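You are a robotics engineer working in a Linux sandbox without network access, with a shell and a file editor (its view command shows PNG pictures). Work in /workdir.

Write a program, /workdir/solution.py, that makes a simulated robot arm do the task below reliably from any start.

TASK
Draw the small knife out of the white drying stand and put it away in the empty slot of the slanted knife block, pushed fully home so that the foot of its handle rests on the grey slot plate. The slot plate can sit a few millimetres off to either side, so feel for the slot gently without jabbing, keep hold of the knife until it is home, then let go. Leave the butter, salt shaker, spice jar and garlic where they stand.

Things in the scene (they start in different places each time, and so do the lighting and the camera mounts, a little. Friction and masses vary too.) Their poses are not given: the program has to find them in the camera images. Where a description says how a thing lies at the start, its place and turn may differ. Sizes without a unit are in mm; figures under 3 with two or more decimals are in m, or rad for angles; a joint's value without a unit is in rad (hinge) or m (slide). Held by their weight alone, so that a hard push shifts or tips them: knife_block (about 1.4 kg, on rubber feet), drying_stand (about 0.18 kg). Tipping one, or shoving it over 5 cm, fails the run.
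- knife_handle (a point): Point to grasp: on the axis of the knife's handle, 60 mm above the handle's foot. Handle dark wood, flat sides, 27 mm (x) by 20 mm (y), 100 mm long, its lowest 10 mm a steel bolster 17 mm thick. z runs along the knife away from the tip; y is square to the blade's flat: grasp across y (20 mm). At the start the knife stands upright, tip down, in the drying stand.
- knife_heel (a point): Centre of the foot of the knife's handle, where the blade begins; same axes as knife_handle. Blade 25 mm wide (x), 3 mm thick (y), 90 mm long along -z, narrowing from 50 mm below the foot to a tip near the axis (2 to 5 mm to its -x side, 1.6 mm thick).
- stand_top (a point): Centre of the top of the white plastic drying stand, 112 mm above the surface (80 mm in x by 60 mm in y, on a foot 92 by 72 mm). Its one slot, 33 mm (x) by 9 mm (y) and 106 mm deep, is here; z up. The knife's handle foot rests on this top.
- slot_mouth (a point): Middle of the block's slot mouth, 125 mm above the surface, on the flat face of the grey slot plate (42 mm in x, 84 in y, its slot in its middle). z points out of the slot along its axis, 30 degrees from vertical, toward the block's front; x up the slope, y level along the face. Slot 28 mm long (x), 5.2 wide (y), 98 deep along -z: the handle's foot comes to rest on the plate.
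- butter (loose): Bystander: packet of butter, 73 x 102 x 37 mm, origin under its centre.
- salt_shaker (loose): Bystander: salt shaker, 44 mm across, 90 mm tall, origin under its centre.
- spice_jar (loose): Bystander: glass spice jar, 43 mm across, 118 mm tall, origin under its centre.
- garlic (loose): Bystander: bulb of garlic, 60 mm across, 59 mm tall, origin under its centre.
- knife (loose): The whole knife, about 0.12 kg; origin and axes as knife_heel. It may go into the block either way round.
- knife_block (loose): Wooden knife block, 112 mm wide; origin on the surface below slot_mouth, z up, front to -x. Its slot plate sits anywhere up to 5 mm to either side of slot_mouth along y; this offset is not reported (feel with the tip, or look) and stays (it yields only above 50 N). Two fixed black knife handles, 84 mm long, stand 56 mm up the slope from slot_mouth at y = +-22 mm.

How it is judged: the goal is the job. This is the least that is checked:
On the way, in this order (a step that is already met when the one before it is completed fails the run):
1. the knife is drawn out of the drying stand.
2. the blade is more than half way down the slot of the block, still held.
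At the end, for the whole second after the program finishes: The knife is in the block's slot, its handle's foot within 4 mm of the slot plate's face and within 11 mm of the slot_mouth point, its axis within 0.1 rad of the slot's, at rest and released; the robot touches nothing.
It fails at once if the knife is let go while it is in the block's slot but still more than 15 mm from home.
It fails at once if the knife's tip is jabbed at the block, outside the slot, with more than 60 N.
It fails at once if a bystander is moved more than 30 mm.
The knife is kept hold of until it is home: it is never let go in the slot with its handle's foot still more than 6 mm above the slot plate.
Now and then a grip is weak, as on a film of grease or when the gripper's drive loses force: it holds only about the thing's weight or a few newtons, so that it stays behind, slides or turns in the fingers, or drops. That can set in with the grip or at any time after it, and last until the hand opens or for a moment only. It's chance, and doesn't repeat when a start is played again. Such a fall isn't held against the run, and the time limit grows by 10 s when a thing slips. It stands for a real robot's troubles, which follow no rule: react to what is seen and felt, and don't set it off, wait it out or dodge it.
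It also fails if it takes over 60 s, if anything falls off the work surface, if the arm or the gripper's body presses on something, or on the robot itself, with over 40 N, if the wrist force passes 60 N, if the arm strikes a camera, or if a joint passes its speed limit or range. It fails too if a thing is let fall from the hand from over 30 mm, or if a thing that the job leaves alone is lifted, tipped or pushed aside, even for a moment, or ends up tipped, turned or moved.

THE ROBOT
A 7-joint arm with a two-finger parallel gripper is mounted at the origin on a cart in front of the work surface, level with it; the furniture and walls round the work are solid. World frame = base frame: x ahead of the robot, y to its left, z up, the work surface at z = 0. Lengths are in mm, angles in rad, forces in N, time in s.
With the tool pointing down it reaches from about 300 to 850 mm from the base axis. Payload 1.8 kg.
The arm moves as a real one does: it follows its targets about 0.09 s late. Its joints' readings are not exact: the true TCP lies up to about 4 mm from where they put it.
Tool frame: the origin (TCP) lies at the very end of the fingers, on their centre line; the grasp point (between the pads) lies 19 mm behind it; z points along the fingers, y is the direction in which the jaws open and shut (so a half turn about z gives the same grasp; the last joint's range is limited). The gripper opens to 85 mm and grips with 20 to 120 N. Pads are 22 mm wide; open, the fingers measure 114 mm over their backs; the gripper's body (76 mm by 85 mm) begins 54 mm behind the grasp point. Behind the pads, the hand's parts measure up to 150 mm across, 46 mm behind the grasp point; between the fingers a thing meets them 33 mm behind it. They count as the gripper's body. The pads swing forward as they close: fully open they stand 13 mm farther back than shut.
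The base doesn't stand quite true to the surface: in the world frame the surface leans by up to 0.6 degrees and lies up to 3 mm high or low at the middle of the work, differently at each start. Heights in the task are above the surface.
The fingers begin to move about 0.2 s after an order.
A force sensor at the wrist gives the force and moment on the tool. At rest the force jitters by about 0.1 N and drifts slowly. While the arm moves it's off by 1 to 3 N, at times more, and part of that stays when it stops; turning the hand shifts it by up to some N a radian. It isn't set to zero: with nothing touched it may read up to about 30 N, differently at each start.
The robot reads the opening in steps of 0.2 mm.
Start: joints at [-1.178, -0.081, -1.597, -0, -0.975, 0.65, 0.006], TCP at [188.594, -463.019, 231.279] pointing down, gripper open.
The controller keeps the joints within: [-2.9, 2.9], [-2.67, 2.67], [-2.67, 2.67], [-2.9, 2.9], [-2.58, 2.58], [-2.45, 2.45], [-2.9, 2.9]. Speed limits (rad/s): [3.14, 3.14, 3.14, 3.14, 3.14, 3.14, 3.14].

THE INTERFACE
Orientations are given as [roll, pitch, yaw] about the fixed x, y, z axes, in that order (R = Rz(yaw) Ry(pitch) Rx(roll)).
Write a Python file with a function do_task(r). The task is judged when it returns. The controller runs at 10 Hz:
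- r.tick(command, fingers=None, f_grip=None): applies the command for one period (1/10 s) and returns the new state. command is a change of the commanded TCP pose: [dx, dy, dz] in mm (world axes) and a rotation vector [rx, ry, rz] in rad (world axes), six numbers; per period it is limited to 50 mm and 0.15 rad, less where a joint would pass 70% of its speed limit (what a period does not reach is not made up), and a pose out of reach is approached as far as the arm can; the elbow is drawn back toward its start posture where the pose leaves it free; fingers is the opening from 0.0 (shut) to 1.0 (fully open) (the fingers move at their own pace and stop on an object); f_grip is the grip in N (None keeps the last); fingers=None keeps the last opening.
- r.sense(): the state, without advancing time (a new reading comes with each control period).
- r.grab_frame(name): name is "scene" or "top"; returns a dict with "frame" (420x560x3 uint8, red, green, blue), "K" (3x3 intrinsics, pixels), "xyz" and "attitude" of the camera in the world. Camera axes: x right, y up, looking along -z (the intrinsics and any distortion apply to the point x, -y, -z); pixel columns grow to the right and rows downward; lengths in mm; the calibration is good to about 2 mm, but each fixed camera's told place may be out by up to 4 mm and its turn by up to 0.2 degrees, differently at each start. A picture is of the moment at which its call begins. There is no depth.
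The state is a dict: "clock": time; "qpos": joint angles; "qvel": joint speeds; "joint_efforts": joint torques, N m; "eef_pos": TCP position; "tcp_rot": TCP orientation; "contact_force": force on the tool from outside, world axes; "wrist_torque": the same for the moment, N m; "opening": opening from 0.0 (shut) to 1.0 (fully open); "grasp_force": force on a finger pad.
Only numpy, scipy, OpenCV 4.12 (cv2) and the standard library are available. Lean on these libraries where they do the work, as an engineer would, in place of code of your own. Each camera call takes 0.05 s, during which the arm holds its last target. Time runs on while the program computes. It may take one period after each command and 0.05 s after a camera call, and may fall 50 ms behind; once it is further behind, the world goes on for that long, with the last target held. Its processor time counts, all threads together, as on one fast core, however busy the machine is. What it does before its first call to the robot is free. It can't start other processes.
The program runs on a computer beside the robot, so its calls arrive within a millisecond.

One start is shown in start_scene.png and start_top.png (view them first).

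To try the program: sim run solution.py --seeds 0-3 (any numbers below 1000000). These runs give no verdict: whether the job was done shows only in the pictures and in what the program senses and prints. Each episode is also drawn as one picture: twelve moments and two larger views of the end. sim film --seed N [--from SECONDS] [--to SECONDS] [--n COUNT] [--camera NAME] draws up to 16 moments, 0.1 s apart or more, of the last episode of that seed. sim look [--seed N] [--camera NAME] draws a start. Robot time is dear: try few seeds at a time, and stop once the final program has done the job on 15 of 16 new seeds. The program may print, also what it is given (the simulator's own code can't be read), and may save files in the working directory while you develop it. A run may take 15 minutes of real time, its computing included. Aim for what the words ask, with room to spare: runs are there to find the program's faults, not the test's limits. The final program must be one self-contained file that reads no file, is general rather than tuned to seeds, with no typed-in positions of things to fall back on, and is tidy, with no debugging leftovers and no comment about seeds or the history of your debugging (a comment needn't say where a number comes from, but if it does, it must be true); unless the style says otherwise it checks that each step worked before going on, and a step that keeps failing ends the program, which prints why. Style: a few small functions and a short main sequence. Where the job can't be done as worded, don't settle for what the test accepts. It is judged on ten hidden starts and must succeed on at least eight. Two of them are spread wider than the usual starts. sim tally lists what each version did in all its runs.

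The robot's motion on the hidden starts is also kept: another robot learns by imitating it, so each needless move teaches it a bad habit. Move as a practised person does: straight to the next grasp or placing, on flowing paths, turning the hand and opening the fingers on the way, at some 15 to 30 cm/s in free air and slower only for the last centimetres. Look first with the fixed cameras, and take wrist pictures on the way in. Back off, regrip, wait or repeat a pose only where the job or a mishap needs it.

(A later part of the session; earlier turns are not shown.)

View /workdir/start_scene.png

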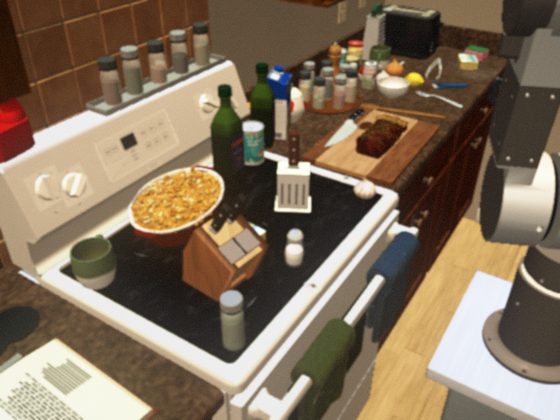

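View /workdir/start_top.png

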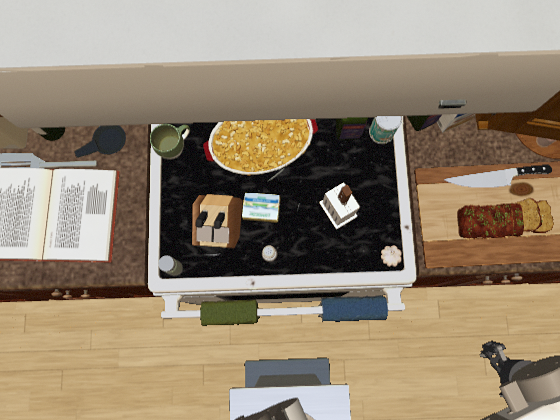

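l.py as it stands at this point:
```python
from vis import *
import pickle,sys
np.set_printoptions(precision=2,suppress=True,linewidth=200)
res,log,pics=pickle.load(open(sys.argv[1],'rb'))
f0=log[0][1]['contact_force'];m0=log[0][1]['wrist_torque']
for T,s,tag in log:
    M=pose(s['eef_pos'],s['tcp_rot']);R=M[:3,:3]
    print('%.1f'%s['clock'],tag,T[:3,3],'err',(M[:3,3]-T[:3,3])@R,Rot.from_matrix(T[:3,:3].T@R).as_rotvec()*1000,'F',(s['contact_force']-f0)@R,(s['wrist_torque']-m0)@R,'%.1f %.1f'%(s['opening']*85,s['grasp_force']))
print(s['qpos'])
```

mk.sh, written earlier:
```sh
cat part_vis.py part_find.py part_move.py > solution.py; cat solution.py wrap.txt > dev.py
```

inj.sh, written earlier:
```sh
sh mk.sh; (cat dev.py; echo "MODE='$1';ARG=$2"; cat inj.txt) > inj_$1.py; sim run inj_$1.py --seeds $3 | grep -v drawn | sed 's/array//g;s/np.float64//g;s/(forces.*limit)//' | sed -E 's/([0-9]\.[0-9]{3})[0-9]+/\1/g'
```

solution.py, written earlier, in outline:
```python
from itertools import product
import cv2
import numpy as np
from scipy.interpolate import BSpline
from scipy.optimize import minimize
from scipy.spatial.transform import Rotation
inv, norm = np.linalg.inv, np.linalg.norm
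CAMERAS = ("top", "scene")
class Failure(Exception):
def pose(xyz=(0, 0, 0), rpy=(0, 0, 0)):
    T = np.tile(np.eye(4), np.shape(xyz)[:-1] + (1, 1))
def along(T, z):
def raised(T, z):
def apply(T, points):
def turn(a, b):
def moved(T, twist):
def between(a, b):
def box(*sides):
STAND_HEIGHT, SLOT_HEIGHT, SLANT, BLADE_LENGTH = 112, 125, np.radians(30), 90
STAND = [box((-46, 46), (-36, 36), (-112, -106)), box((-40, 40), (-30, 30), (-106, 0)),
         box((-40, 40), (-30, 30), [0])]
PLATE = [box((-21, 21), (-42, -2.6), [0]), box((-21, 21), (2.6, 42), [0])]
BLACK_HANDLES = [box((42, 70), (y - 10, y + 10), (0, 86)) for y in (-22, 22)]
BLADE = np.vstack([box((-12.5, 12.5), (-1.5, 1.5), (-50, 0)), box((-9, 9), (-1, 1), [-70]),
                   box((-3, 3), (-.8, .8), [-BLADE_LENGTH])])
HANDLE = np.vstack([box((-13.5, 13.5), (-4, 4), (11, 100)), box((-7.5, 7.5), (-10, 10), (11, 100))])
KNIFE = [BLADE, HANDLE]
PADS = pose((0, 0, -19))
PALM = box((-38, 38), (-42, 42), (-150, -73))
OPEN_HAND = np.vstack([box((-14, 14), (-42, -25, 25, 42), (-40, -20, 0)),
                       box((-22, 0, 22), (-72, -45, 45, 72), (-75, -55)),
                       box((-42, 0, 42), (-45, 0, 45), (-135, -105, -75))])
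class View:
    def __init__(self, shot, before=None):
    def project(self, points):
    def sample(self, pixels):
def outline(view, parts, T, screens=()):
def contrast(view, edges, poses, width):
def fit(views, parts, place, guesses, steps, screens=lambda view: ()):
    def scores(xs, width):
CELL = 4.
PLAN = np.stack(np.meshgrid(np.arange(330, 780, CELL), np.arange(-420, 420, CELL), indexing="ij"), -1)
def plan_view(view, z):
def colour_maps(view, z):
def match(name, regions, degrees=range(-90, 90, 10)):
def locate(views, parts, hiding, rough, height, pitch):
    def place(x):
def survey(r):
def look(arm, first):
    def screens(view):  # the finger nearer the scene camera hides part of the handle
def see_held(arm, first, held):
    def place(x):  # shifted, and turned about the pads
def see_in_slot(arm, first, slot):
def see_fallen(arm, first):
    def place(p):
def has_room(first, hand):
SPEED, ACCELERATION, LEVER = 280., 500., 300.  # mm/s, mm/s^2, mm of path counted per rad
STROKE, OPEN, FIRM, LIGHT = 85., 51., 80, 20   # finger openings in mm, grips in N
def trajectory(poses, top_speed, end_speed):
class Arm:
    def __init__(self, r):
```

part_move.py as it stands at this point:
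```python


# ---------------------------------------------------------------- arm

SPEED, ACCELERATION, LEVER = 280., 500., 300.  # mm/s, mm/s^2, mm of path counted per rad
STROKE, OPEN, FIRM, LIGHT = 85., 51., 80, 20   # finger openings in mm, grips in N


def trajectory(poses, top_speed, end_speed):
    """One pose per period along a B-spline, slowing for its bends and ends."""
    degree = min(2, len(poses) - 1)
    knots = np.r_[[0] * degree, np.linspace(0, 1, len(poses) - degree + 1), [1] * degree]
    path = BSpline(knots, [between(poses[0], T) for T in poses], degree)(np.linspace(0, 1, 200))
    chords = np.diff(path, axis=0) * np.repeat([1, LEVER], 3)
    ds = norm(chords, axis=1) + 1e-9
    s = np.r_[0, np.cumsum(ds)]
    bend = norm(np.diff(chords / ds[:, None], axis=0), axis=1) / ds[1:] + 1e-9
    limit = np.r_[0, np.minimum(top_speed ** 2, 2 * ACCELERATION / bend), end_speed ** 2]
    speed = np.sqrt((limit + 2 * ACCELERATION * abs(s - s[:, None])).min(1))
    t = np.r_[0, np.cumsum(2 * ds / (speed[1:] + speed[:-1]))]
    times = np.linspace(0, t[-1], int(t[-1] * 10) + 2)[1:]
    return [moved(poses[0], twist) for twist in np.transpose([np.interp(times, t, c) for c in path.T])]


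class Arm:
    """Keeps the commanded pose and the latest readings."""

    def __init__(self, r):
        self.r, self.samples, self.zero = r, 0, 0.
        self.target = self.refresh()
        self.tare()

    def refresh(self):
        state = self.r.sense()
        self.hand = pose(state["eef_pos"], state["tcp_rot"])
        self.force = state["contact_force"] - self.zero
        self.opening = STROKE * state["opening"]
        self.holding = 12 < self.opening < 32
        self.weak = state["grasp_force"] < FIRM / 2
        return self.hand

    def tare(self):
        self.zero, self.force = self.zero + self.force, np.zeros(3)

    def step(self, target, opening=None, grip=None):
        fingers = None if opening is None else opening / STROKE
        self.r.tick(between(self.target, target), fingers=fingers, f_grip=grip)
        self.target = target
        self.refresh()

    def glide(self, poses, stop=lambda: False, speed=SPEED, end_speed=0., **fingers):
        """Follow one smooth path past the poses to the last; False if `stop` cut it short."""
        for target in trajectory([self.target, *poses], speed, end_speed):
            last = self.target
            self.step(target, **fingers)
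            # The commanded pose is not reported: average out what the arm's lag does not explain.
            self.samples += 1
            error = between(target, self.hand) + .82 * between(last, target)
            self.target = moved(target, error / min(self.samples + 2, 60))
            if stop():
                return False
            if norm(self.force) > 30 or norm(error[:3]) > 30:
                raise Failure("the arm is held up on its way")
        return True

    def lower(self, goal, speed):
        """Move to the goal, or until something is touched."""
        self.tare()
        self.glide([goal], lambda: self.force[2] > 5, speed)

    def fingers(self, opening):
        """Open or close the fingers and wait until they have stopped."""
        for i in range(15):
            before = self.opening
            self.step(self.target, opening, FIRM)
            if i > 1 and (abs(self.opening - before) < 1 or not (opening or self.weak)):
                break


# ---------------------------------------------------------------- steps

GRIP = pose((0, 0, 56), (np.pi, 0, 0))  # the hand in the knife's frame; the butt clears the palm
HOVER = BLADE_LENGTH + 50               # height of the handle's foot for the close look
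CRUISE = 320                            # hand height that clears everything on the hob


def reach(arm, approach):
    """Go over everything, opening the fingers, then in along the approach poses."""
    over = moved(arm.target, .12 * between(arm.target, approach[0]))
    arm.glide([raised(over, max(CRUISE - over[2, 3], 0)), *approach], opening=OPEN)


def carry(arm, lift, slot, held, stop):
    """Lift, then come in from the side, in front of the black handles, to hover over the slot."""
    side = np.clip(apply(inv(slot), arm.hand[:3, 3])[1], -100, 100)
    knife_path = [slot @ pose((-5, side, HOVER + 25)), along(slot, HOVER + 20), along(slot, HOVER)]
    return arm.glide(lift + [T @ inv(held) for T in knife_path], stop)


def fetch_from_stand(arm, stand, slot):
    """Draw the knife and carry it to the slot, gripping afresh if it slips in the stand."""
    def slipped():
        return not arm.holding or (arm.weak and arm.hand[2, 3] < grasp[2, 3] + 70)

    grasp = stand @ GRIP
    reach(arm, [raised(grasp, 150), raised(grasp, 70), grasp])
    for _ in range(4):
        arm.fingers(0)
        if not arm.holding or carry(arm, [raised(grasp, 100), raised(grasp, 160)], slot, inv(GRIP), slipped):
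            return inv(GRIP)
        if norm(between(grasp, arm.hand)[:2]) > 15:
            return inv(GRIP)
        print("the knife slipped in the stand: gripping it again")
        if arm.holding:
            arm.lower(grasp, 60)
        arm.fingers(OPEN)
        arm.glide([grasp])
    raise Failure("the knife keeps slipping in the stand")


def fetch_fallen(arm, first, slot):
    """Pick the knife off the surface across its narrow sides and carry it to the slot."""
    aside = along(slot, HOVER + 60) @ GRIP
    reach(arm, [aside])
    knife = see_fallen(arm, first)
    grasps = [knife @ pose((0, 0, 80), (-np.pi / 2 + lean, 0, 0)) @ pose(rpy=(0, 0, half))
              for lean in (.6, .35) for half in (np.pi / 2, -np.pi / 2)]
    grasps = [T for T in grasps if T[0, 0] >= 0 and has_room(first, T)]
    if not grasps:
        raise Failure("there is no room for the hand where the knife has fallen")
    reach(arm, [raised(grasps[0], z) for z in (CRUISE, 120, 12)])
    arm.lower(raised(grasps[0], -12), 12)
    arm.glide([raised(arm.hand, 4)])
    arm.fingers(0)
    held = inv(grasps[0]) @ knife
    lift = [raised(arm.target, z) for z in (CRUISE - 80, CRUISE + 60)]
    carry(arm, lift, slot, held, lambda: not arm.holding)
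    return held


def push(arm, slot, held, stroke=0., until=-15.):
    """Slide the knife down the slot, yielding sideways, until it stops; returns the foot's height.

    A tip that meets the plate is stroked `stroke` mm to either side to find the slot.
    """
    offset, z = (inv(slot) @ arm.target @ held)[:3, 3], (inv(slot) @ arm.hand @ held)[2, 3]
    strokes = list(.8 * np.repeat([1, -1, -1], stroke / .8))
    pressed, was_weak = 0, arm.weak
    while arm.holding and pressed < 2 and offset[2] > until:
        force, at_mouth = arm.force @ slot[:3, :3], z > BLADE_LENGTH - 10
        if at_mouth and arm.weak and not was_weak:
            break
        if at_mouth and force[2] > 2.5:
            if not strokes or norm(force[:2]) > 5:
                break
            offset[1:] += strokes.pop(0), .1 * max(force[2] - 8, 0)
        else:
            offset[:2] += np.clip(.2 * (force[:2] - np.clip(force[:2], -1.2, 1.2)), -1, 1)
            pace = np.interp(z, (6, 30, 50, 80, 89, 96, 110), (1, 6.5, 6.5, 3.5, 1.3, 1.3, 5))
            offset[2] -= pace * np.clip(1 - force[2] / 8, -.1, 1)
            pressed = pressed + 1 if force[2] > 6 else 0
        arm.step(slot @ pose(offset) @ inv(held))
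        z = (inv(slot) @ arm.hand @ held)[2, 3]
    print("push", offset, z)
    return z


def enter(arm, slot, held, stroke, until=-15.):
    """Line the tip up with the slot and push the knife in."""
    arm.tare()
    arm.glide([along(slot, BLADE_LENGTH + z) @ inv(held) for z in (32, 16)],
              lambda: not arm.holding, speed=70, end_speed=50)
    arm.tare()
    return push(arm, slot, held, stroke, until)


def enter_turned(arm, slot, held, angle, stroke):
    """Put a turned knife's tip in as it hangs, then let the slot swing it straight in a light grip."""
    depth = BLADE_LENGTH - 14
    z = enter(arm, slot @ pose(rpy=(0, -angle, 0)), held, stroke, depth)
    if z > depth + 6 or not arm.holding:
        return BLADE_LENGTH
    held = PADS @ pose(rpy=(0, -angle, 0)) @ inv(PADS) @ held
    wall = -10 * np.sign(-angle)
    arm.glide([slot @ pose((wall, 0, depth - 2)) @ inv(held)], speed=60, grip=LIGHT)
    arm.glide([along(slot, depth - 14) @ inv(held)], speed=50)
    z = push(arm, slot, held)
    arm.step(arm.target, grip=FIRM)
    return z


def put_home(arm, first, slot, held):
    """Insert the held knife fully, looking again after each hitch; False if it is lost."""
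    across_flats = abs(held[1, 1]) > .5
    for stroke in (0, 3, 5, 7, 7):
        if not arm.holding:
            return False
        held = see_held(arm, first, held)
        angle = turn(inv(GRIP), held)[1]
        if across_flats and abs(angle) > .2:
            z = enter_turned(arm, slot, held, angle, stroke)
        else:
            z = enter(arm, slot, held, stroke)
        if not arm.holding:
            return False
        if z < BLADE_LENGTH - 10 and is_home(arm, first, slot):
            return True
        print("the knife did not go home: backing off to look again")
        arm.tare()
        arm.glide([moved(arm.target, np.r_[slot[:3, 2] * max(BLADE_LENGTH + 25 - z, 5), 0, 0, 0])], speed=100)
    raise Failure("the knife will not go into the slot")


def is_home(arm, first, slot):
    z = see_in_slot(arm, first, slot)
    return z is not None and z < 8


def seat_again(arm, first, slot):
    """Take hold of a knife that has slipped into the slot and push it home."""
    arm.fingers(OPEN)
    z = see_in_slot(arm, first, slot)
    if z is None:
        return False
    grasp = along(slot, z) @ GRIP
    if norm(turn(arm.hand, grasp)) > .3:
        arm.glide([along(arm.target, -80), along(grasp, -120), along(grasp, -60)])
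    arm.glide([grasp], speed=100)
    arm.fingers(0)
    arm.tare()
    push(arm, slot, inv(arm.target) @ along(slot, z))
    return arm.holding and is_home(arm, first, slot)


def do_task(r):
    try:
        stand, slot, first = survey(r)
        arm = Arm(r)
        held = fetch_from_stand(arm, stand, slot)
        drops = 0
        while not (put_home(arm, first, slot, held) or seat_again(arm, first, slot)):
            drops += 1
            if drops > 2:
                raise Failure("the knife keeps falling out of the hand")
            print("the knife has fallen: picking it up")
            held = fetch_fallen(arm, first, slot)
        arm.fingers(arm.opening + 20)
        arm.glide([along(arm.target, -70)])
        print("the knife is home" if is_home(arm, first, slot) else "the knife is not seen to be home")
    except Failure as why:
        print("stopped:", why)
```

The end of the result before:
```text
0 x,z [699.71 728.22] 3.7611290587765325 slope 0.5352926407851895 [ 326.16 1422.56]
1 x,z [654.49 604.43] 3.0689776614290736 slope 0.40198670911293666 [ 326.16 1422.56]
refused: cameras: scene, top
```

```bash
cd /workdir; cat > fk.py <<'E'
import pickle,glob,numpy as np
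from scipy.spatial.transform import Rotation as Ro
from scipy.optimize import least_squares
np.set_printoptions(precision=2,suppress=True,linewidth=200)
def load():
    L={}
    for f in glob.glob('runs/*'):
        L[f]=[l[1] for l in pickle.load(open(f,'rb'))[1]]
    return L
def chain(Q,axes):
    R=np.tile(np.eye(3),(len(Q),1,1)); Rs=[R]
    for j,a in enumerate(axes):
        R=R@Ro.from_rotvec(np.outer(Q[:,j],a)).as_matrix(); Rs.append(R)
    return Rs
if __name__=='__main__':
    L=load(); S=[s for v in L.values() for s in v][::3]
    Q=np.array([s['qpos'] for s in S]);P=np.array([s['eef_pos'] for s in S]);RR=Ro.from_euler('xyz',[s['tcp_rot'] for s in S]).as_matrix()
    import itertools
    Z,Y=np.array([0,0,1.]),np.array([0,1.,0]); res=[]
    for sg in itertools.product((1,-1),repeat=7):
        ax=[s*a for s,a in zip(sg,(Z,Y,Y,Z,Y,Y,Z))]; E=chain(Q[::20],ax)[-1].transpose(0,2,1)@RR[::20]; res.append((E.std(0).max(),sg))
    print(sorted(res)[:3]); sg=min(res)[1]; ax=[s*a for s,a in zip(sg,(Z,Y,Y,Z,Y,Y,Z))]
    Rs=chain(Q,ax); A=np.concatenate(Rs,2).reshape(-1,24); x=np.linalg.lstsq(A,P.ravel(),rcond=1e-5)[0]; print(x.reshape(8,3),np.std(A@x-P.ravel()),(Rs[-1].transpose(0,2,1)@RR)[0])
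    pickle.dump((ax,x.reshape(8,3)),open('fk.pkl','wb'))
E
python3 fk.py
```

```text
[(np.float64(2.618455766672135e-16), (1, 1, -1, 1, -1, 1, 1)), (np.float64(0.23110613238802882), (1, -1, 1, -1, -1, 1, -1)), (np.float64(0.2720784783379366), (1, 1, -1, -1, -1, 1, 1))]
[[ -0.     0.   159.61]
 [  0.     5.08 159.61]
 [ -0.     5.08 322.57]
 [  0.     5.08 223.67]
 [ -0.    -6.11 223.67]
 [ -0.    -6.11 131.26]
 [  0.    -6.11 164.76]
 [ -0.     0.   164.77]] 3.5213724216265916e-13 [[-1. -0.  0.]
 [ 0. -1.  0.]
 [ 0.  0.  1.]]
```

```bash
cd /workdir; cat > fk2.py <<'E'
from fk import *
ax,x=pickle.load(open('fk.pkl','rb'))
def joints(Q):
    Rs=chain(Q,ax); P=np.cumsum([R@l for R,l in zip(Rs,x)],0); return P[4],P[5]
if __name__=='__main__':
  for f,S in sorted(load().items()):
    Q=np.array([s['qpos'] for s in S]); j5,j6=joints(Q)
    i=np.argmax(j5[:,2]+.5*np.minimum(j5[:,0],650)); k=np.argmax(j5[:,0]*(j5[:,2]>600))
    print(f,'j5',j5[i],'j6',j6[i],'tcp',S[i]['eef_pos'],Q[i,4:6],'| maxx',j5[k],j6[k])
    if '16_' in f: print('HIT',j5[-3:],j6[-3:])
E
python3 fk2.py
```

```text
runs/0_326_1426.pkl j5 [471.33 -88.05 727.33] j6 [ 567.53 -114.4   641.78] tcp [ 577.25 -123.41  312.46] [-0.91  0.83] | maxx [507.67 -97.8  601.66] [ 585.65 -120.58  498.38]
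runs/10_335_1404.pkl j5 [ 479.48 -144.9   729.12] j6 [ 576.41 -180.99  648.08] tcp [ 588.5  -186.27  318.76] [-0.88  0.87] | maxx [ 520.96 -167.64  603.18] [ 601.34 -201.22  504.8 ]
runs/11_313_1437.pkl j5 [ 454.52 -104.13  729.96] j6 [ 547.93 -133.87  642.46] tcp [ 552.97 -141.76  313.  ] [-0.93  0.82] | maxx [ 483.9  -117.25  606.58] [ 558.39 -143.11  501.46]
runs/12_349_1415.pkl j5 [ 470.72 -173.07  728.65] j6 [ 564.66 -216.23  647.53] tcp [ 573.76 -226.68  318.24] [-0.88  0.87] | maxx [ 508.23 -200.76  600.15] [ 585.03 -239.27  500.72]
runs/13_313_1402.pkl j5 [522.24 166.7  715.77] j6 [627.54 190.68 640.9 ] tcp [636.28 182.44 311.53] [-0.82  0.94] | maxx [551.2  175.89 606.07] [641.87 196.9  513.31]
runs/14_310_1404.pkl j5 [508.6  -40.08 725.79] j6 [611.34 -54.98 645.23] tcp [621.38 -58.26 315.82] [-0.87  0.88] | maxx [544.55 -44.58 600.48] [629.31 -58.84 501.09]
runs/15_316_1401.pkl j5 [519.99  28.68 713.22] j6 [621.77  26.6  630.13] tcp [621.56  21.17 300.59] [-0.87  0.89] | maxx [556.5   51.88 601.88] [645.54  52.66 505.25]
HIT [[546.1   51.04 670.66]
 [546.17  51.09 670.45]
 [546.18  51.03 670.43]] [[645.19  52.52 584.37]
 [645.29  52.58 584.19]
 [645.34  52.52 584.22]]
runs/16_338_1430.pkl j5 [542.4  -57.75 701.84] j6 [ 629.06 -101.6   613.34] tcp [ 510.69 -165.69  312.49] [-0.96  1.11] | maxx [594.67  -9.47 604.25] [676.43 -44.42 507.49]
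HIT [[584.5   -9.09 665.04]
 [582.46  -8.18 676.91]
 [581.1   -7.46 680.9 ]] [[675.7  -46.32 578.08]
 [675.66 -45.8  592.25]
 [674.72 -45.04 596.7 ]]
runs/17_353_1443.pkl j5 [446.98 185.26 749.16] j6 [546.3  215.99 668.8 ] tcp [555.19 207.71 339.44] [-0.91  0.89] | maxx [475.12 198.53 628.67] [556.49 224.4  528.78]
runs/18_349_1440.pkl j5 [479.65 -65.89 726.31] j6 [577.12 -86.51 640.62] tcp [583.21 -91.04 311.12] [-0.91  0.84] | maxx [510.7  -73.13 602.07] [589.34 -92.07 498.51]
runs/19_319_1437.pkl j5 [509.67 160.98 722.95] j6 [615.15 183.5  647.88] tcp [632.52 174.03 318.89] [-0.83  0.92] | maxx [552.69 176.44 605.17] [643.56 197.58 512.65]
runs/1_352_1410.pkl j5 [496.63 -67.2  725.79] j6 [597.07 -88.24 643.71] tcp [608.88 -94.31 314.39] [-0.88  0.86] | maxx [532.36 -71.68 607.26] [616.09 -90.46 507.74]
runs/20_331_1413.pkl j5 [ 506.01 -146.24  724.77] j6 [ 606.07 -183.53  648.19] tcp [ 617.11 -193.59  318.95] [-0.84  0.91] | maxx [ 545.5  -166.46  600.83] [ 630.28 -200.29  506.3 ]
runs/2_339_1414.pkl j5 [477.75 157.46 732.13] j6 [580.55 180.42 653.57] tcp [606.33 173.94 325.06] [-0.86  0.86] | maxx [532.1  186.11 604.66] [618.89 208.5  508.57]
runs/3_323_1434.pkl j5 [491.67 179.47 728.05] j6 [596.16 204.64 652.45] tcp [620.96 191.89 324.05] [-0.84  0.89] | maxx [549.16 202.78 600.49] [639.17 227.98 508.13]
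runs/4_315_1436.pkl j5 [ 436.86 -140.88  735.66] j6 [ 528.48 -179.04  649.54] tcp [ 541.06 -190.22  320.38] [-0.93  0.81] | maxx [ 479.76 -170.85  605.2 ] [ 552.6  -204.86  501.26]
runs/5_334_1437.pkl j5 [455.59 160.47 728.97] j6 [552.75 185.   643.97] tcp [563.29 178.28 314.62] [-0.91  0.84] | maxx [487.73 175.13 603.59] [566.56 195.5  500.45]
runs/6_350_1410.pkl j5 [458.43  97.16 732.1 ] j6 [556.94 108.06 645.82] tcp [568.56  98.6  316.57] [-0.92  0.82] | maxx [492.68 103.73 605.58] [571.58 112.67 500.89]
runs/7_320_1427.pkl j5 [472.86 163.51 725.31] j6 [571.64 188.02 642.19] tcp [580.05 180.45 312.8 ] [-0.89  0.87] | maxx [502.68 175.27 601.79] [583.65 195.61 500.32]
runs/8_338_1442.pkl j5 [501.26 170.63 723.85] j6 [605.28 196.54 647.86] tcp [622.1  191.9  318.74] [-0.83  0.91] | maxx [541.45 194.14 607.69] [630.91 218.13 514.48]
runs/9_320_1435.pkl j5 [ 518.43 -185.    719.69] j6 [ 619.86 -227.08  647.52] tcp [ 631.31 -229.17  318.14] [-0.8   0.96] | maxx [ 557.23 -204.11  603.86] [ 644.69 -243.92  514.24]
```

```bash
cd /workdir; python3 - <<'E'
s=open('part_move.py').read()
def rep(a,b):
    global s
    assert a in s,a
    s=s.replace(a,b)
rep('''CRUISE = 320                            # hand height that clears everything on the hob
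''','''CRUISE = 285                            # hand height between the black handles and the cooker hood


def pivoted(angle):
    """A turn about the axis through both pads, in the hand's frame."""
    return PADS @ pose(rpy=(0, angle, 0)) @ inv(PADS)
''')
rep('''    grasp = stand @ GRIP
    reach(arm, [raised(grasp, 150), raised(grasp, 70), grasp])
''','''    # The farther the stand, the more the hand leans back, to keep the wrist clear of the hood.
    grasp = stand @ GRIP @ pivoted(np.interp(stand[0, 3], (560, 660), (0, .28)))
    held = inv(grasp) @ stand
    reach(arm, [raised(grasp, 130), raised(grasp, 60), grasp])
''')
rep('''        if not arm.holding or carry(arm, [raised(grasp, 100), raised(grasp, 160)], slot, inv(GRIP), slipped):
            return inv(GRIP)
        if norm(between(grasp, arm.hand)[:2]) > 15:
            return inv(GRIP)
''','''        if (not arm.holding or carry(arm, [raised(grasp, 100), raised(grasp, 150)], slot, held, slipped)
                or norm(between(grasp, arm.hand)[:2]) > 15):
            return held
''')
rep('''    grasps = [T for T in grasps if T[0, 0] >= 0 and has_room(first, T)]
''','''    grasps = [T for T in grasps if T[0, 0] >= 0 and along(T, -WRIST)[0, 3] < 720 and has_room(first, T)]
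''')
rep('''    reach(arm, [raised(grasps[0], z) for z in (CRUISE, 120, 12)])
''','''    front = grasps[0].copy()  # the hand is turned here, in front of the hood
    front[[0, 2], 3] = aside[0, 3] + 30, CRUISE + 30
    arm.glide([front] + [raised(grasps[0], z) for z in (CRUISE - 20, 150, 12)])
''')
rep('''    lift = [raised(arm.target, z) for z in (CRUISE - 80, CRUISE + 60)]
    carry(arm, lift, slot''','''    carry(arm, [raised(arm.target, 180), raised(arm.target, CRUISE - 10), front], slot''')
rep("CRUISE = 285 ","WRIST = 330                             # from the fingertips back to the wrist joint\nCRUISE = 285 ")
rep('''            pace = np.interp(z, (6, 30, 50, 80, 89, 96, 110), (1, 6.5, 6.5, 3.5, 1.3, 1.3, 5))
            offset[2] -= pace * np.clip(1 - force[2] / 8, -.1, 1)
''','''            # Slow at the mouth and at home, and after a weak grip, when home may come early.
            pace = np.interp(z, (6, 16, 80, 88, 96, 106), (1, 3.5, 3.5, 1.3, 1.3, 4))
            offset[2] -= min(pace, 1.5 if slipped else pace) * np.clip(1 - force[2] / 8, -1, 1)
''')
rep('''    pressed, was_weak = 0, arm.weak
''','''    pressed, slipped, was_weak = 0, False, arm.weak
''')
rep('''        if at_mouth and arm.weak and not was_weak:
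''','''        slipped |= arm.weak
        if at_mouth and slipped and not was_weak:
''')
rep("max(force[2] - 8, 0)","max(force[2] - 6, 0)")
rep('''    arm.tare()
    arm.glide([along(slot, BLADE_LENGTH + z) @ inv(held) for z in (32, 16)],
              lambda: not arm.holding, speed=70, end_speed=50)
    arm.tare()
''','''    def upset():
        return not arm.holding or (arm.weak and not was_weak) or arm.force @ slot[:3, 2] > 5

    was_weak = arm.weak
    arm.tare()
    if not arm.glide([along(slot, BLADE_LENGTH + z) @ inv(held) for z in (28, 15)], upset, 60, 40):
        return (inv(slot) @ arm.hand @ held)[2, 3]
    arm.tare()
''')
rep("held = PADS @ pose(rpy=(0, -angle, 0)) @ inv(PADS) @ held\n    wall = -10 * np.sign(-angle)\n","held = pivoted(-angle) @ held\n    wall = 10 * np.sign(angle)\n")
rep("    across_flats = abs(held[1, 1]) > .5\n    for stroke in (0, 3, 5, 7, 7):","    straight, across_flats = held, abs(held[1, 1]) > .5\n    for stroke in (0, 5, 8, 8, 8):")
rep("turn(inv(GRIP), held)[1]","turn(straight, held)[1]")
rep("abs(angle) > .2","abs(angle) > .14")
rep("    arm.glide([grasp], speed=100)\n","    arm.lower(grasp, 50)\n")
open('part_move.py','w').write(s)
s=open('inj.txt').read()
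s=s.replace("    if MODE=='turn': stand=along(along(stand,75)@pose(rpy=(0,ARG,0)),-75)\n","")
s=s.replace("    if go and _st['t'] is None","""    if MODE=='turn' and 'carry' not in names and 'fetch_from_stand' not in names and 0: pass
    if go and _st['t'] is None""")
s+='''
if MODE=='turn':
    _carry=carry; _ffs=fetch_from_stand; _piv=pivoted
    def fetch_from_stand(arm,stand,slot):
        # really grip with a lean, but carry on as if the hand were square to the knife
        global pivoted,carry
        pivoted=lambda a:_piv(ARG); carry=lambda a,l,s,h,st:_carry(a,l,s,_piv(ARG2)@inv(GRIP),st)
        _ffs(arm,stand,slot); pivoted=_piv; carry=_carry
        return _piv(ARG2)@inv(GRIP)
'''
open('inj.txt','w').write(s)
E
cat > chk.py <<'E'
from solution import *
np.set_printoptions(precision=2,suppress=True)
st=pose((600,0,112)); g=st@GRIP@pivoted(.28); print('wrist',along(g,-330)[:3,3])
slot=pose((550,0,125),(0,-SLANT,0)); hand=slot@GRIP
held=pivoted(-.4)@inv(GRIP); print('knife axis',(hand@held)[:3,2],'angle',turn(inv(GRIP),held)[1], (slot@pose(rpy=(0,.4,0)))[:3,2])
E
sh mk.sh; python3 chk.py
```

```text
wrist [514.05   0.   485.89]
knife axis [-0.12 -0.    0.99] angle -0.39999999999999997 [-0.12  0.    0.99]
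```

```bash
cd /workdir; sed -i 's/_piv(ARG2)@inv(GRIP)/inv(GRIP)/' inj.txt; sh inj.sh turn 0.48 25-26; sh inj.sh inslot 60 23; sh inj.sh drop 16 27-28
```

```text
seed 25: ran (26.64 s, 0.44 s of it while the program computed)
  peaks : {'wrist_N': 32.12, 'joint_speed': 0.33}
  printed:
    see (([-30.16,   8.91,  -2.28,   0.  ]), (0.205)) (([  0.49,  -0.68,  -0.13, -48.68]), (0.496))
    push [ 0.03 -0.01 73.45] 74.884
    push [-13.86   0.27   4.15] 3.874
    in slot [-11.18  -1.1   59.94] 0.409
    the knife did not go home: backing off to look again
    see (([-0.28, -0.59,  0.32,  0.  ]), (0.445)) (([ 0.26, -4.89, -2.41, -1.05]), (0.452))
    push [ 0.02 -4.81 82.29] 80.939
    stopped: the arm is held up on its way
    runs/22_334_1431.pkl
seed 26: ran (24.32 s, 0.42 s of it while the program computed)
  peaks : {'wrist_N': 34.63, 'joint_speed': 0.5}
  printed:
    see (([ -0.54,  -2.47, -43.03,   0.  ]), (0.308)) (([  3.3 ,  -7.72,   4.31, -48.32]), (0.534))
    push [ 0.02 -0.02 74.99] 76.368
    push [-11.46   0.04   1.5 ] 1.242
    in slot [-12.99   2.98  52.52] 0.507
    the knife did not go home: backing off to look again
    see (([ 2.13, -0.19, -3.83,  0.  ]), (0.467)) (([ 2.96, -4.6 , -5.38, -0.96]), (0.471))
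    push [-0.01  1.59 79.35] 81.255
    stopped: the arm is held up on its way
    runs/21_323_1426.pkl
2 run
seed 23: ran (14.42 s, 0.33 s of it while the program computed)
  peaks : {'wrist_N': 9.26, 'joint_speed': 0.4}
  printed:
    see (([-6.33, -0.53, -1.16,  0.  ]), (0.584)) (([-5.62, -0.61, -0.91, -1.01]), (0.585))
    push [ 0.02  0.   43.65] 43.263
    in slot [-1.83 -0.11  1.88] 0.695
    in slot [-5.71  0.    0.54] 0.680
    the knife is home
    runs/23_319_1437.pkl
1 run
seed 27: ran (9.59 s, 0.49 s of it while the program computed)
  peaks : {'wrist_N': 3.98, 'joint_speed': 0.32}
  printed:
    in slot [ 2.76  1.54 42.99] 0.068
    the knife has fallen: picking it up
    stopped: cannot find the fallen knife
    runs/24_316_1444.pkl
seed 28: ran (11.18 s, 0.48 s of it while the program computed)
  peaks : {'wrist_N': 3.54, 'joint_speed': 0.25}
  printed:
    in slot [-1.68 -0.08 11.14] 0.061
    the knife has fallen: picking it up
    stopped: cannot find the fallen knife
    runs/25_305_1412.pkl
2 run
```

```bash
cd /workdir; cat > pics.py <<'E'
import pickle,cv2,numpy as np,sys
rows=[]
for f in sys.argv[1:]:
    f,k=f.split(':'); import glob; p=pickle.load(open(glob.glob('runs/%s_*'%f)[0],'rb'))[2]; k=int(k)*2
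    rows.append(np.hstack([cv2.resize(p[k][2]['frame'][110:310,130:430],(750,500),interpolation=cv2.INTER_CUBIC),cv2.resize(p[k+1][2]['frame'][80:380,60:460],(667,500),interpolation=cv2.INTER_CUBIC)]))
cv2.imwrite('a.png',np.vstack(rows)[...,::-1])
E
python3 pics.py 22:2 21:2 24:-1 25:-1; python3 l.py runs/22_* | grep -A200 turned | cut -c1-4,13-200| sed -n 14,80p
```

View /workdir/a.png

```text
10.1e/enter_turned/enter/glide [ 507.68 -191.84  295.42] err [-3.58  0.51 -0.59] [-0.34 -0.62  1.57] F [-0.8  -0.46  0.37] [-0.03 -0.48 -0.02] 19.0 78.0
10.2e/enter_turned/enter/glide [ 513.57 -192.35  294.73] err [-3.46  0.52 -0.79] [-0.36 -0.58  1.54] F [-1.16 -0.1   0.09] [-0.02 -0.48 -0.03] 19.0 78.0
10.3e/enter_turned/enter/glide [ 519.4  -192.86  293.62] err [-3.24  0.52 -1.09] [-0.39 -0.51  1.5 ] F [-0.68 -0.62  0.37] [-0.01 -0.47 -0.02] 19.0 78.0
10.4e/enter_turned/enter/glide [ 525.   -193.34  291.67] err [-2.66  0.54 -1.64] [-0.47 -0.3   1.43] F [-0.67 -0.53  0.06] [-0.03 -0.47 -0.03] 19.0 78.0
10.5e/enter_turned/enter/glide [ 528.39 -193.63  287.62] err [ 0.03  0.65 -2.26] [-0.72  0.57  1.2 ] F [-0.49  0.25  0.07] [-0.02 -0.43 -0.03] 19.0 78.0
10.6e/enter_turned/enter/push [ 528.57 -193.66  283.6 ] err [ 2.19  0.47 -1.2 ] [-0.09 -0.45  1.16] F [-1.03 -0.64  0.77] [-0.01 -0.49 -0.03] 19.0 78.0
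10.7e/enter_turned/enter/push [ 528.69 -193.67  280.39] err [ 6.02  1.74 -3.59] [-3.67  6.5   1.16] F [ 0.27  0.08 -1.22] [-0.04 -0.41 -0.03] 19.0 77.9
10.8e/enter_turned/enter/push [ 528.79 -193.68  277.64] err [ 4.25  1.64 -2.42] [-3.22  3.88  1.27] F [-0.05  0.16 -0.06] [-0.03 -0.52 -0.03] 19.0 77.9
10.9e/enter_turned/enter/push [ 528.86 -193.68  275.58] err [ 1.81  1.12 -0.94] [-2.09  0.35  1.15] F [-0.69 -0.31  0.29] [-0.02 -0.52 -0.03] 19.0 77.9
11.0e/enter_turned/enter/push [ 528.91 -193.69  274.28] err [ 1.62  1.4  -0.17] [-2.79  1.04  0.88] F [-0.8  -0.17  0.4 ] [-0.02 -0.47 -0.03] 19.0 77.9
11.1e/enter_turned/enter/push [ 528.96 -193.69  272.98] err [1.01 1.35 0.23] [-2.53 -0.15  0.77] F [-0.64 -0.57 -0.  ] [-0.02 -0.5  -0.03] 19.0 77.9
11.2e/enter_turned/enter/push [ 529.01 -193.69  271.68] err [0.86 1.5  0.38] [-2.77 -0.34  0.67] F [-0.54 -0.18 -0.24] [-0.03 -0.48 -0.03] 19.0 77.9
11.3e/enter_turned/enter/push [ 529.05 -193.7   270.42] err [0.69 1.38 0.55] [-2.4  -0.61  0.83] F [-0.79 -0.39 -0.03] [-0.04 -0.48 -0.02] 19.0 77.9
11.4e/enter_turned/enter/push [ 529.1  -193.7   269.03] err [0.78 1.02 0.56] [-1.58 -0.45  1.12] F [-0.49  0.04 -0.14] [-0.01 -0.49 -0.03] 19.0 77.9
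11.5e/enter_turned/enter/push [ 529.17 -193.71  267.29] err [1.   0.91 0.34] [-1.32 -0.21  1.23] F [-0.34 -0.03 -0.35] [-0.02 -0.5  -0.02] 19.0 77.9
11.6e/enter_turned/enter/push [ 529.24 -193.71  265.24] err [1.11 0.84 0.15] [-1.12 -0.18  1.36] F [-0.33 -0.51 -0.32] [-0.03 -0.49 -0.03] 19.0 77.9
11.7e/enter_turned/enter/push [ 529.33 -193.72  262.7 ] err [ 1.27  0.8  -0.16] [-0.98 -0.18  1.46] F [0.28 0.01 0.05] [-0.02 -0.5  -0.04] 19.0 77.9
11.8e/enter_turned/enter/push [ 529.45 -193.73  259.58] err [ 1.57  0.56 -0.54] [-0.69 -0.09  1.18] F [-0.72 -0.72  0.09] [-0.01 -0.49 -0.02] 19.0 77.9
11.9e/enter_turned/enter/push [ 529.58 -193.74  256.09] err [ 1.66  0.5  -0.75] [-0.59 -0.2   1.15] F [-0.49 -0.42  0.26] [-0.02 -0.49 -0.03] 19.0 77.9
12.0e/enter_turned/glide [ 527.28 -193.56  255.36] err [2.12 0.33 2.67] [-0.37 -0.43  0.81] F [-0.71  0.24  0.04] [-0.15 -0.22 -0.03] 19.0 78.0
12.1e/enter_turned/glide [ 521.78 -193.12  253.62] err [6.83 0.18 4.98] [-0.99  3.22 -0.96] F [1.47 0.9  0.61] [-0.3   0.2  -0.04] 19.0 78.0
12.2e/enter_turned/glide [ 516.18 -192.67  251.85] err [10.11  0.25  3.99] [-2.41 10.07 -1.36] F [ 3.62 -0.38  0.65] [-0.01  0.95 -0.03] 19.0 77.8
12.3e/enter_turned/glide [ 510.57 -192.22  250.07] err [8.68 0.2  2.67] [-2.06  7.11 -1.58] F [2.78 0.55 0.74] [-0.13  0.64 -0.05] 19.0 77.8
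12.4e/enter_turned/glide [ 504.96 -191.77  248.3 ] err [5.36 0.09 2.28] [-0.45 -0.09 -0.35] F [ 1.41 -0.18 -2.99] [-0.07  0.2  -0.03] 19.0 78.3
12.5e/enter_turned/glide [ 499.35 -191.32  246.53] err [7.02 0.32 2.01] [-1.16  4.52  1.13] F [ 3.87 -1.04 -2.1 ] [0.24 0.82 0.02] 19.0 78.2
12.6e/enter_turned/glide [ 493.74 -190.87  244.75] err [6.58 0.38 1.66] [-0.93  3.33  1.25] F [ 2.81 -1.58 -4.54] [0.35 0.77 0.03] 19.0 78.5
12.7e/enter_turned/glide [ 488.13 -190.43  242.98] err [6.1  0.44 1.51] [-0.78  2.17  1.43] F [ 3.53 -1.46 -6.58] [0.38 0.66 0.05] 19.0 78.8
12.8e/enter_turned/glide [ 482.52 -189.98  241.21] err [5.27 0.5  1.41] [-0.58  0.09  1.04] F [ 3.04 -0.52 -7.3 ] [0.22 0.25 0.03] 19.0 78.9
12.9e/enter_turned/glide [ 476.92 -189.53  239.43] err [3.33 0.41 1.62] [ 0.21 -4.44  0.38] F [ 0.39 -0.36 -7.82] [-0.06 -0.39 -0.05] 19.0 78.9
13.0e/enter_turned/glide [ 471.31 -189.08  237.66] err [0.59 0.06 2.31] [  1.72 -10.51   0.01] F [-1.75  1.09 -5.69] [-0.33 -1.05 -0.09] 19.0 78.7
13.1e/enter_turned/glide [ 465.7  -188.63  235.89] err [-0.87 -0.5   3.3 ] [  3.28 -13.12   0.91] F [-3.78  0.95 -2.11] [-0.4  -1.46 -0.09] 19.0 78.4
13.2e/enter_turned/glide [ 460.09 -188.18  234.11] err [ 0.88 -0.48  3.56] [ 2.67 -8.49  1.8 ] F [-2.55  0.07 -0.28] [-0.22 -1.17 -0.07] 19.0 78.2
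13.3e/enter_turned/glide [ 454.6  -187.74  232.38] err [ 2.64 -0.45  2.88] [ 2.05 -4.75  1.73] F [-2.39 -0.08 -1.36] [-0.03 -1.19 -0.03] 19.0 78.2
13.4e/enter_turned/glide [ 452.3  -187.56  231.65] err [-0.98 -0.76  2.03] [ 2.89 -7.73  1.62] F [-4.79 -0.35 -2.96] [-0.04 -1.97 -0.03] 19.0 78.3
13.5e/enter_turned/glide [ 453.87 -187.67  231.02] err [-3.71 -0.81  0.55] [ 2.88 -7.46  1.81] F [-4.1   0.61 -3.56] [-0.05 -2.67 -0.02] 19.0 78.5
13.6e/enter_turned/glide [ 457.66 -187.98  229.64] err [-6.58 -1.28 -1.26] [ 4.22 -7.94  2.43] F [-4.58 -1.37 -1.15] [ 0.17 -1.28 -0.01] 19.0 78.2
13.7e/enter_turned/glide [ 461.52 -188.29  228.22] err [-4.45  0.32 -1.49] [ 0.41 -0.42  4.55] F [-2.78  0.31 -2.51] [-0.1  -1.25 -0.04] 19.0 78.2
13.8e/enter_turned/glide [ 465.32 -188.6   226.84] err [-7.78 -2.03  0.32] [ 6.98 -9.28  5.89] F [-5.49 -1.09 -5.05] [ 0.13 -2.01 -0.  ] 19.0 78.5
13.9e/enter_turned/glide [ 466.91 -188.73  226.26] err [-4.88 -1.7   1.78] [ 5.95 -6.33  5.08] F [-2.92 -0.75 -1.6 ] [ 0.12 -1.35 -0.01] 19.0 78.5
14.0e/enter_turned/push [ 468.04 -188.78  223.67] err [-2.35 -1.02  0.15] [ 3.93 -4.41  3.79] F [-4.18 -1.28 -3.2 ] [ 0.19 -1.55  0.01] 19.0 78.4
14.1e/enter_turned/push [ 468.65 -188.76  221.64] err [-0.66 -0.32 -0.3 ] [ 1.93 -2.39  2.33] F [-4.09 -1.02 -3.18] [ 0.17 -1.57  0.01] 19.0 78.5
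14.2e/enter_turned/push [ 469.27 -188.8   219.6 ] err [ 1.47  0.39 -1.24] [-0.19  1.09  1.4 ] F [-3.68 -1.58 -3.12] [ 0.18 -1.51 -0.  ] 19.0 78.5
14.3e/enter_turned/push [ 469.99 -188.73  217.58] err [ 3.17  1.1  -2.29] [-1.81  3.67  0.65] F [-3.45 -1.07 -4.32] [ 0.17 -1.55  0.  ] 19.0 78.5
14.4e/enter_turned/push [ 470.48 -188.74  216.03] err [ 4.26  1.61 -2.43] [-3.22  5.47 -0.  ] F [-3.43 -0.45 -3.11] [ 0.07 -1.51 -0.01] 19.0 78.5
14.5e/enter_turned/push [ 471.23 -188.8   214.02] err [ 3.38  1.46 -2.01] [-2.95  4.44  0.56] F [-3.26 -0.24 -2.76] [ 0.01 -1.42 -0.03] 19.0 78.4
14.6e/enter_turned/push [ 472.09 -188.87  211.9 ] err [ 2.31  1.13 -1.45] [-2.17  2.85  1.2 ] F [-3.43 -0.16 -2.43] [ 0.01 -1.41 -0.03] 19.0 78.4
14.7e/enter_turned/push [ 473.   -188.94  209.63] err [ 1.48  0.83 -1.15] [-1.41  1.26  1.64] F [-4.08 -0.83 -2.37] [ 0.02 -1.47 -0.02] 19.0 78.3
14.8e/enter_turned/push [ 473.8  -189.01  207.28] err [ 0.82  0.58 -0.91] [-0.71 -0.29  1.29] F [-3.93 -0.28 -2.7 ] [ 0.03 -1.61 -0.02] 19.0 78.3
14.9e/enter_turned/push [ 474.55 -189.07  205.07] err [ 0.28  0.44 -0.61] [-0.32 -1.34  1.16] F [-4.33 -0.74 -3.44] [ 0.07 -1.65 -0.01] 19.0 78.3
15.0e/enter_turned/push [ 475.08 -189.11  203.11] err [ 0.96  0.81 -0.37] [-1.39  0.29  0.9 ] F [-3.52 -0.54 -2.32] [ 0.09 -1.49 -0.02] 19.0 78.4
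15.1e/enter_turned/push [ 475.99 -189.18  200.8 ] err [ 1.02  1.04 -0.92] [-1.92  0.57  0.53] F [-3.91 -0.48 -2.81] [ 0.03 -1.56 -0.03] 19.0 78.4
15.2e/enter_turned/push [ 476.72 -189.24  198.64] err [ 0.81  1.   -0.68] [-1.79  0.08  0.49] F [-3.52 -0.68 -2.9 ] [ 0.05 -1.53 -0.02] 19.0 78.4
15.3e/enter_turned/push [ 477.5  -189.3   196.55] err [ 0.63  1.07 -0.58] [-1.92 -0.16  0.38] F [-4.31 -0.61 -3.03] [ 0.06 -1.53 -0.02] 19.0 78.4
15.4e/enter_turned/push [ 478.12 -189.35  194.43] err [ 0.77  1.16 -0.56] [-2.13 -0.13  0.22] F [-3.87 -0.23 -2.66] [ 0.07 -1.5  -0.02] 19.0 78.4
15.5e/enter_turned/push [ 478.9  -189.41  192.22] err [ 0.7   1.29 -0.72] [-2.45 -0.17  0.03] F [-3.67 -0.39 -2.79] [ 0.05 -1.52 -0.03] 19.0 78.4
15.6e/enter_turned/push [ 479.68 -189.48  190.07] err [ 0.56  1.34 -0.67] [-2.53 -0.36 -0.06] F [-4.2  -0.4  -2.63] [ 0.   -1.52 -0.02] 19.0 78.4
15.7e/enter_turned/push [ 480.4  -189.54  187.81] err [ 0.93  1.05 -0.7 ] [-1.92  0.3   0.37] F [-3.78 -0.69 -2.84] [ 0.03 -1.47 -0.02] 19.0 78.4
15.8e/enter_turned/push [ 481.15 -189.59  185.67] err [ 1.01  0.92 -0.63] [-1.64  0.62  0.58] F [-3.97 -0.43 -2.92] [ 0.03 -1.45 -0.03] 19.0 78.4
15.9e/enter_turned/push [ 481.85 -189.65  183.54] err [ 0.89  0.74 -0.57] [-1.2   0.27  0.7 ] F [-4.04 -0.98 -2.5 ] [ 0.04 -1.47 -0.03] 19.0 78.4
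16.0e/enter_turned/push [ 482.64 -189.71  181.25] err [ 1.    0.68 -0.73] [-1.09  0.47  0.77] F [-3.93 -0.78 -3.  ] [ 0.06 -1.48 -0.02] 19.0 78.4
16.1e/enter_turned/push [ 483.32 -189.76  179.17] err [ 1.08  0.69 -0.54] [-1.12  0.75  0.85] F [-3.73 -0.57 -2.73] [ 0.05 -1.43 -0.02] 19.0 78.4
16.2e/enter_turned/push [ 483.9  -189.81  177.34] err [ 0.93  0.63 -0.29] [-0.96  0.47  0.88] F [-3.96 -0.23 -2.49] [ 0.05 -1.44 -0.03] 19.0 78.4
16.3e/enter_turned/push [ 484.31 -189.84  175.72] err [ 0.96  0.59 -0.07] [-0.88  0.45  0.9 ] F [-4.28 -0.86 -2.9 ] [ 0.05 -1.42 -0.02] 19.0 78.4
16.4e/enter_turned/push [ 484.46 -189.85  174.43] err [1.11 0.62 0.22] [-0.96  0.68  0.91] F [-4.19 -0.71 -2.5 ] [ 0.05 -1.39 -0.01] 19.0 78.4
16.5e/enter_turned/push [ 484.55 -189.86  173.28] err [1.07 0.62 0.32] [-0.95  0.59  0.87] F [-4.1  -0.42 -2.9 ] [ 0.05 -1.42 -0.03] 19.0 78.4
16.6e/enter_turned/push [ 484.52 -189.86  172.36] err [1.04 0.6  0.5 ] [-0.93  0.56  0.88] F [-4.17 -0.65 -2.68] [ 0.06 -1.42 -0.02] 19.0 78.4
16.7e/enter_turned/push [ 484.42 -189.85  171.54] err [1.12 0.58 0.59] [-0.96  0.69  0.76] F [-4.   -0.28 -3.32] [ 0.03 -1.41 -0.02] 19.0 78.4
```

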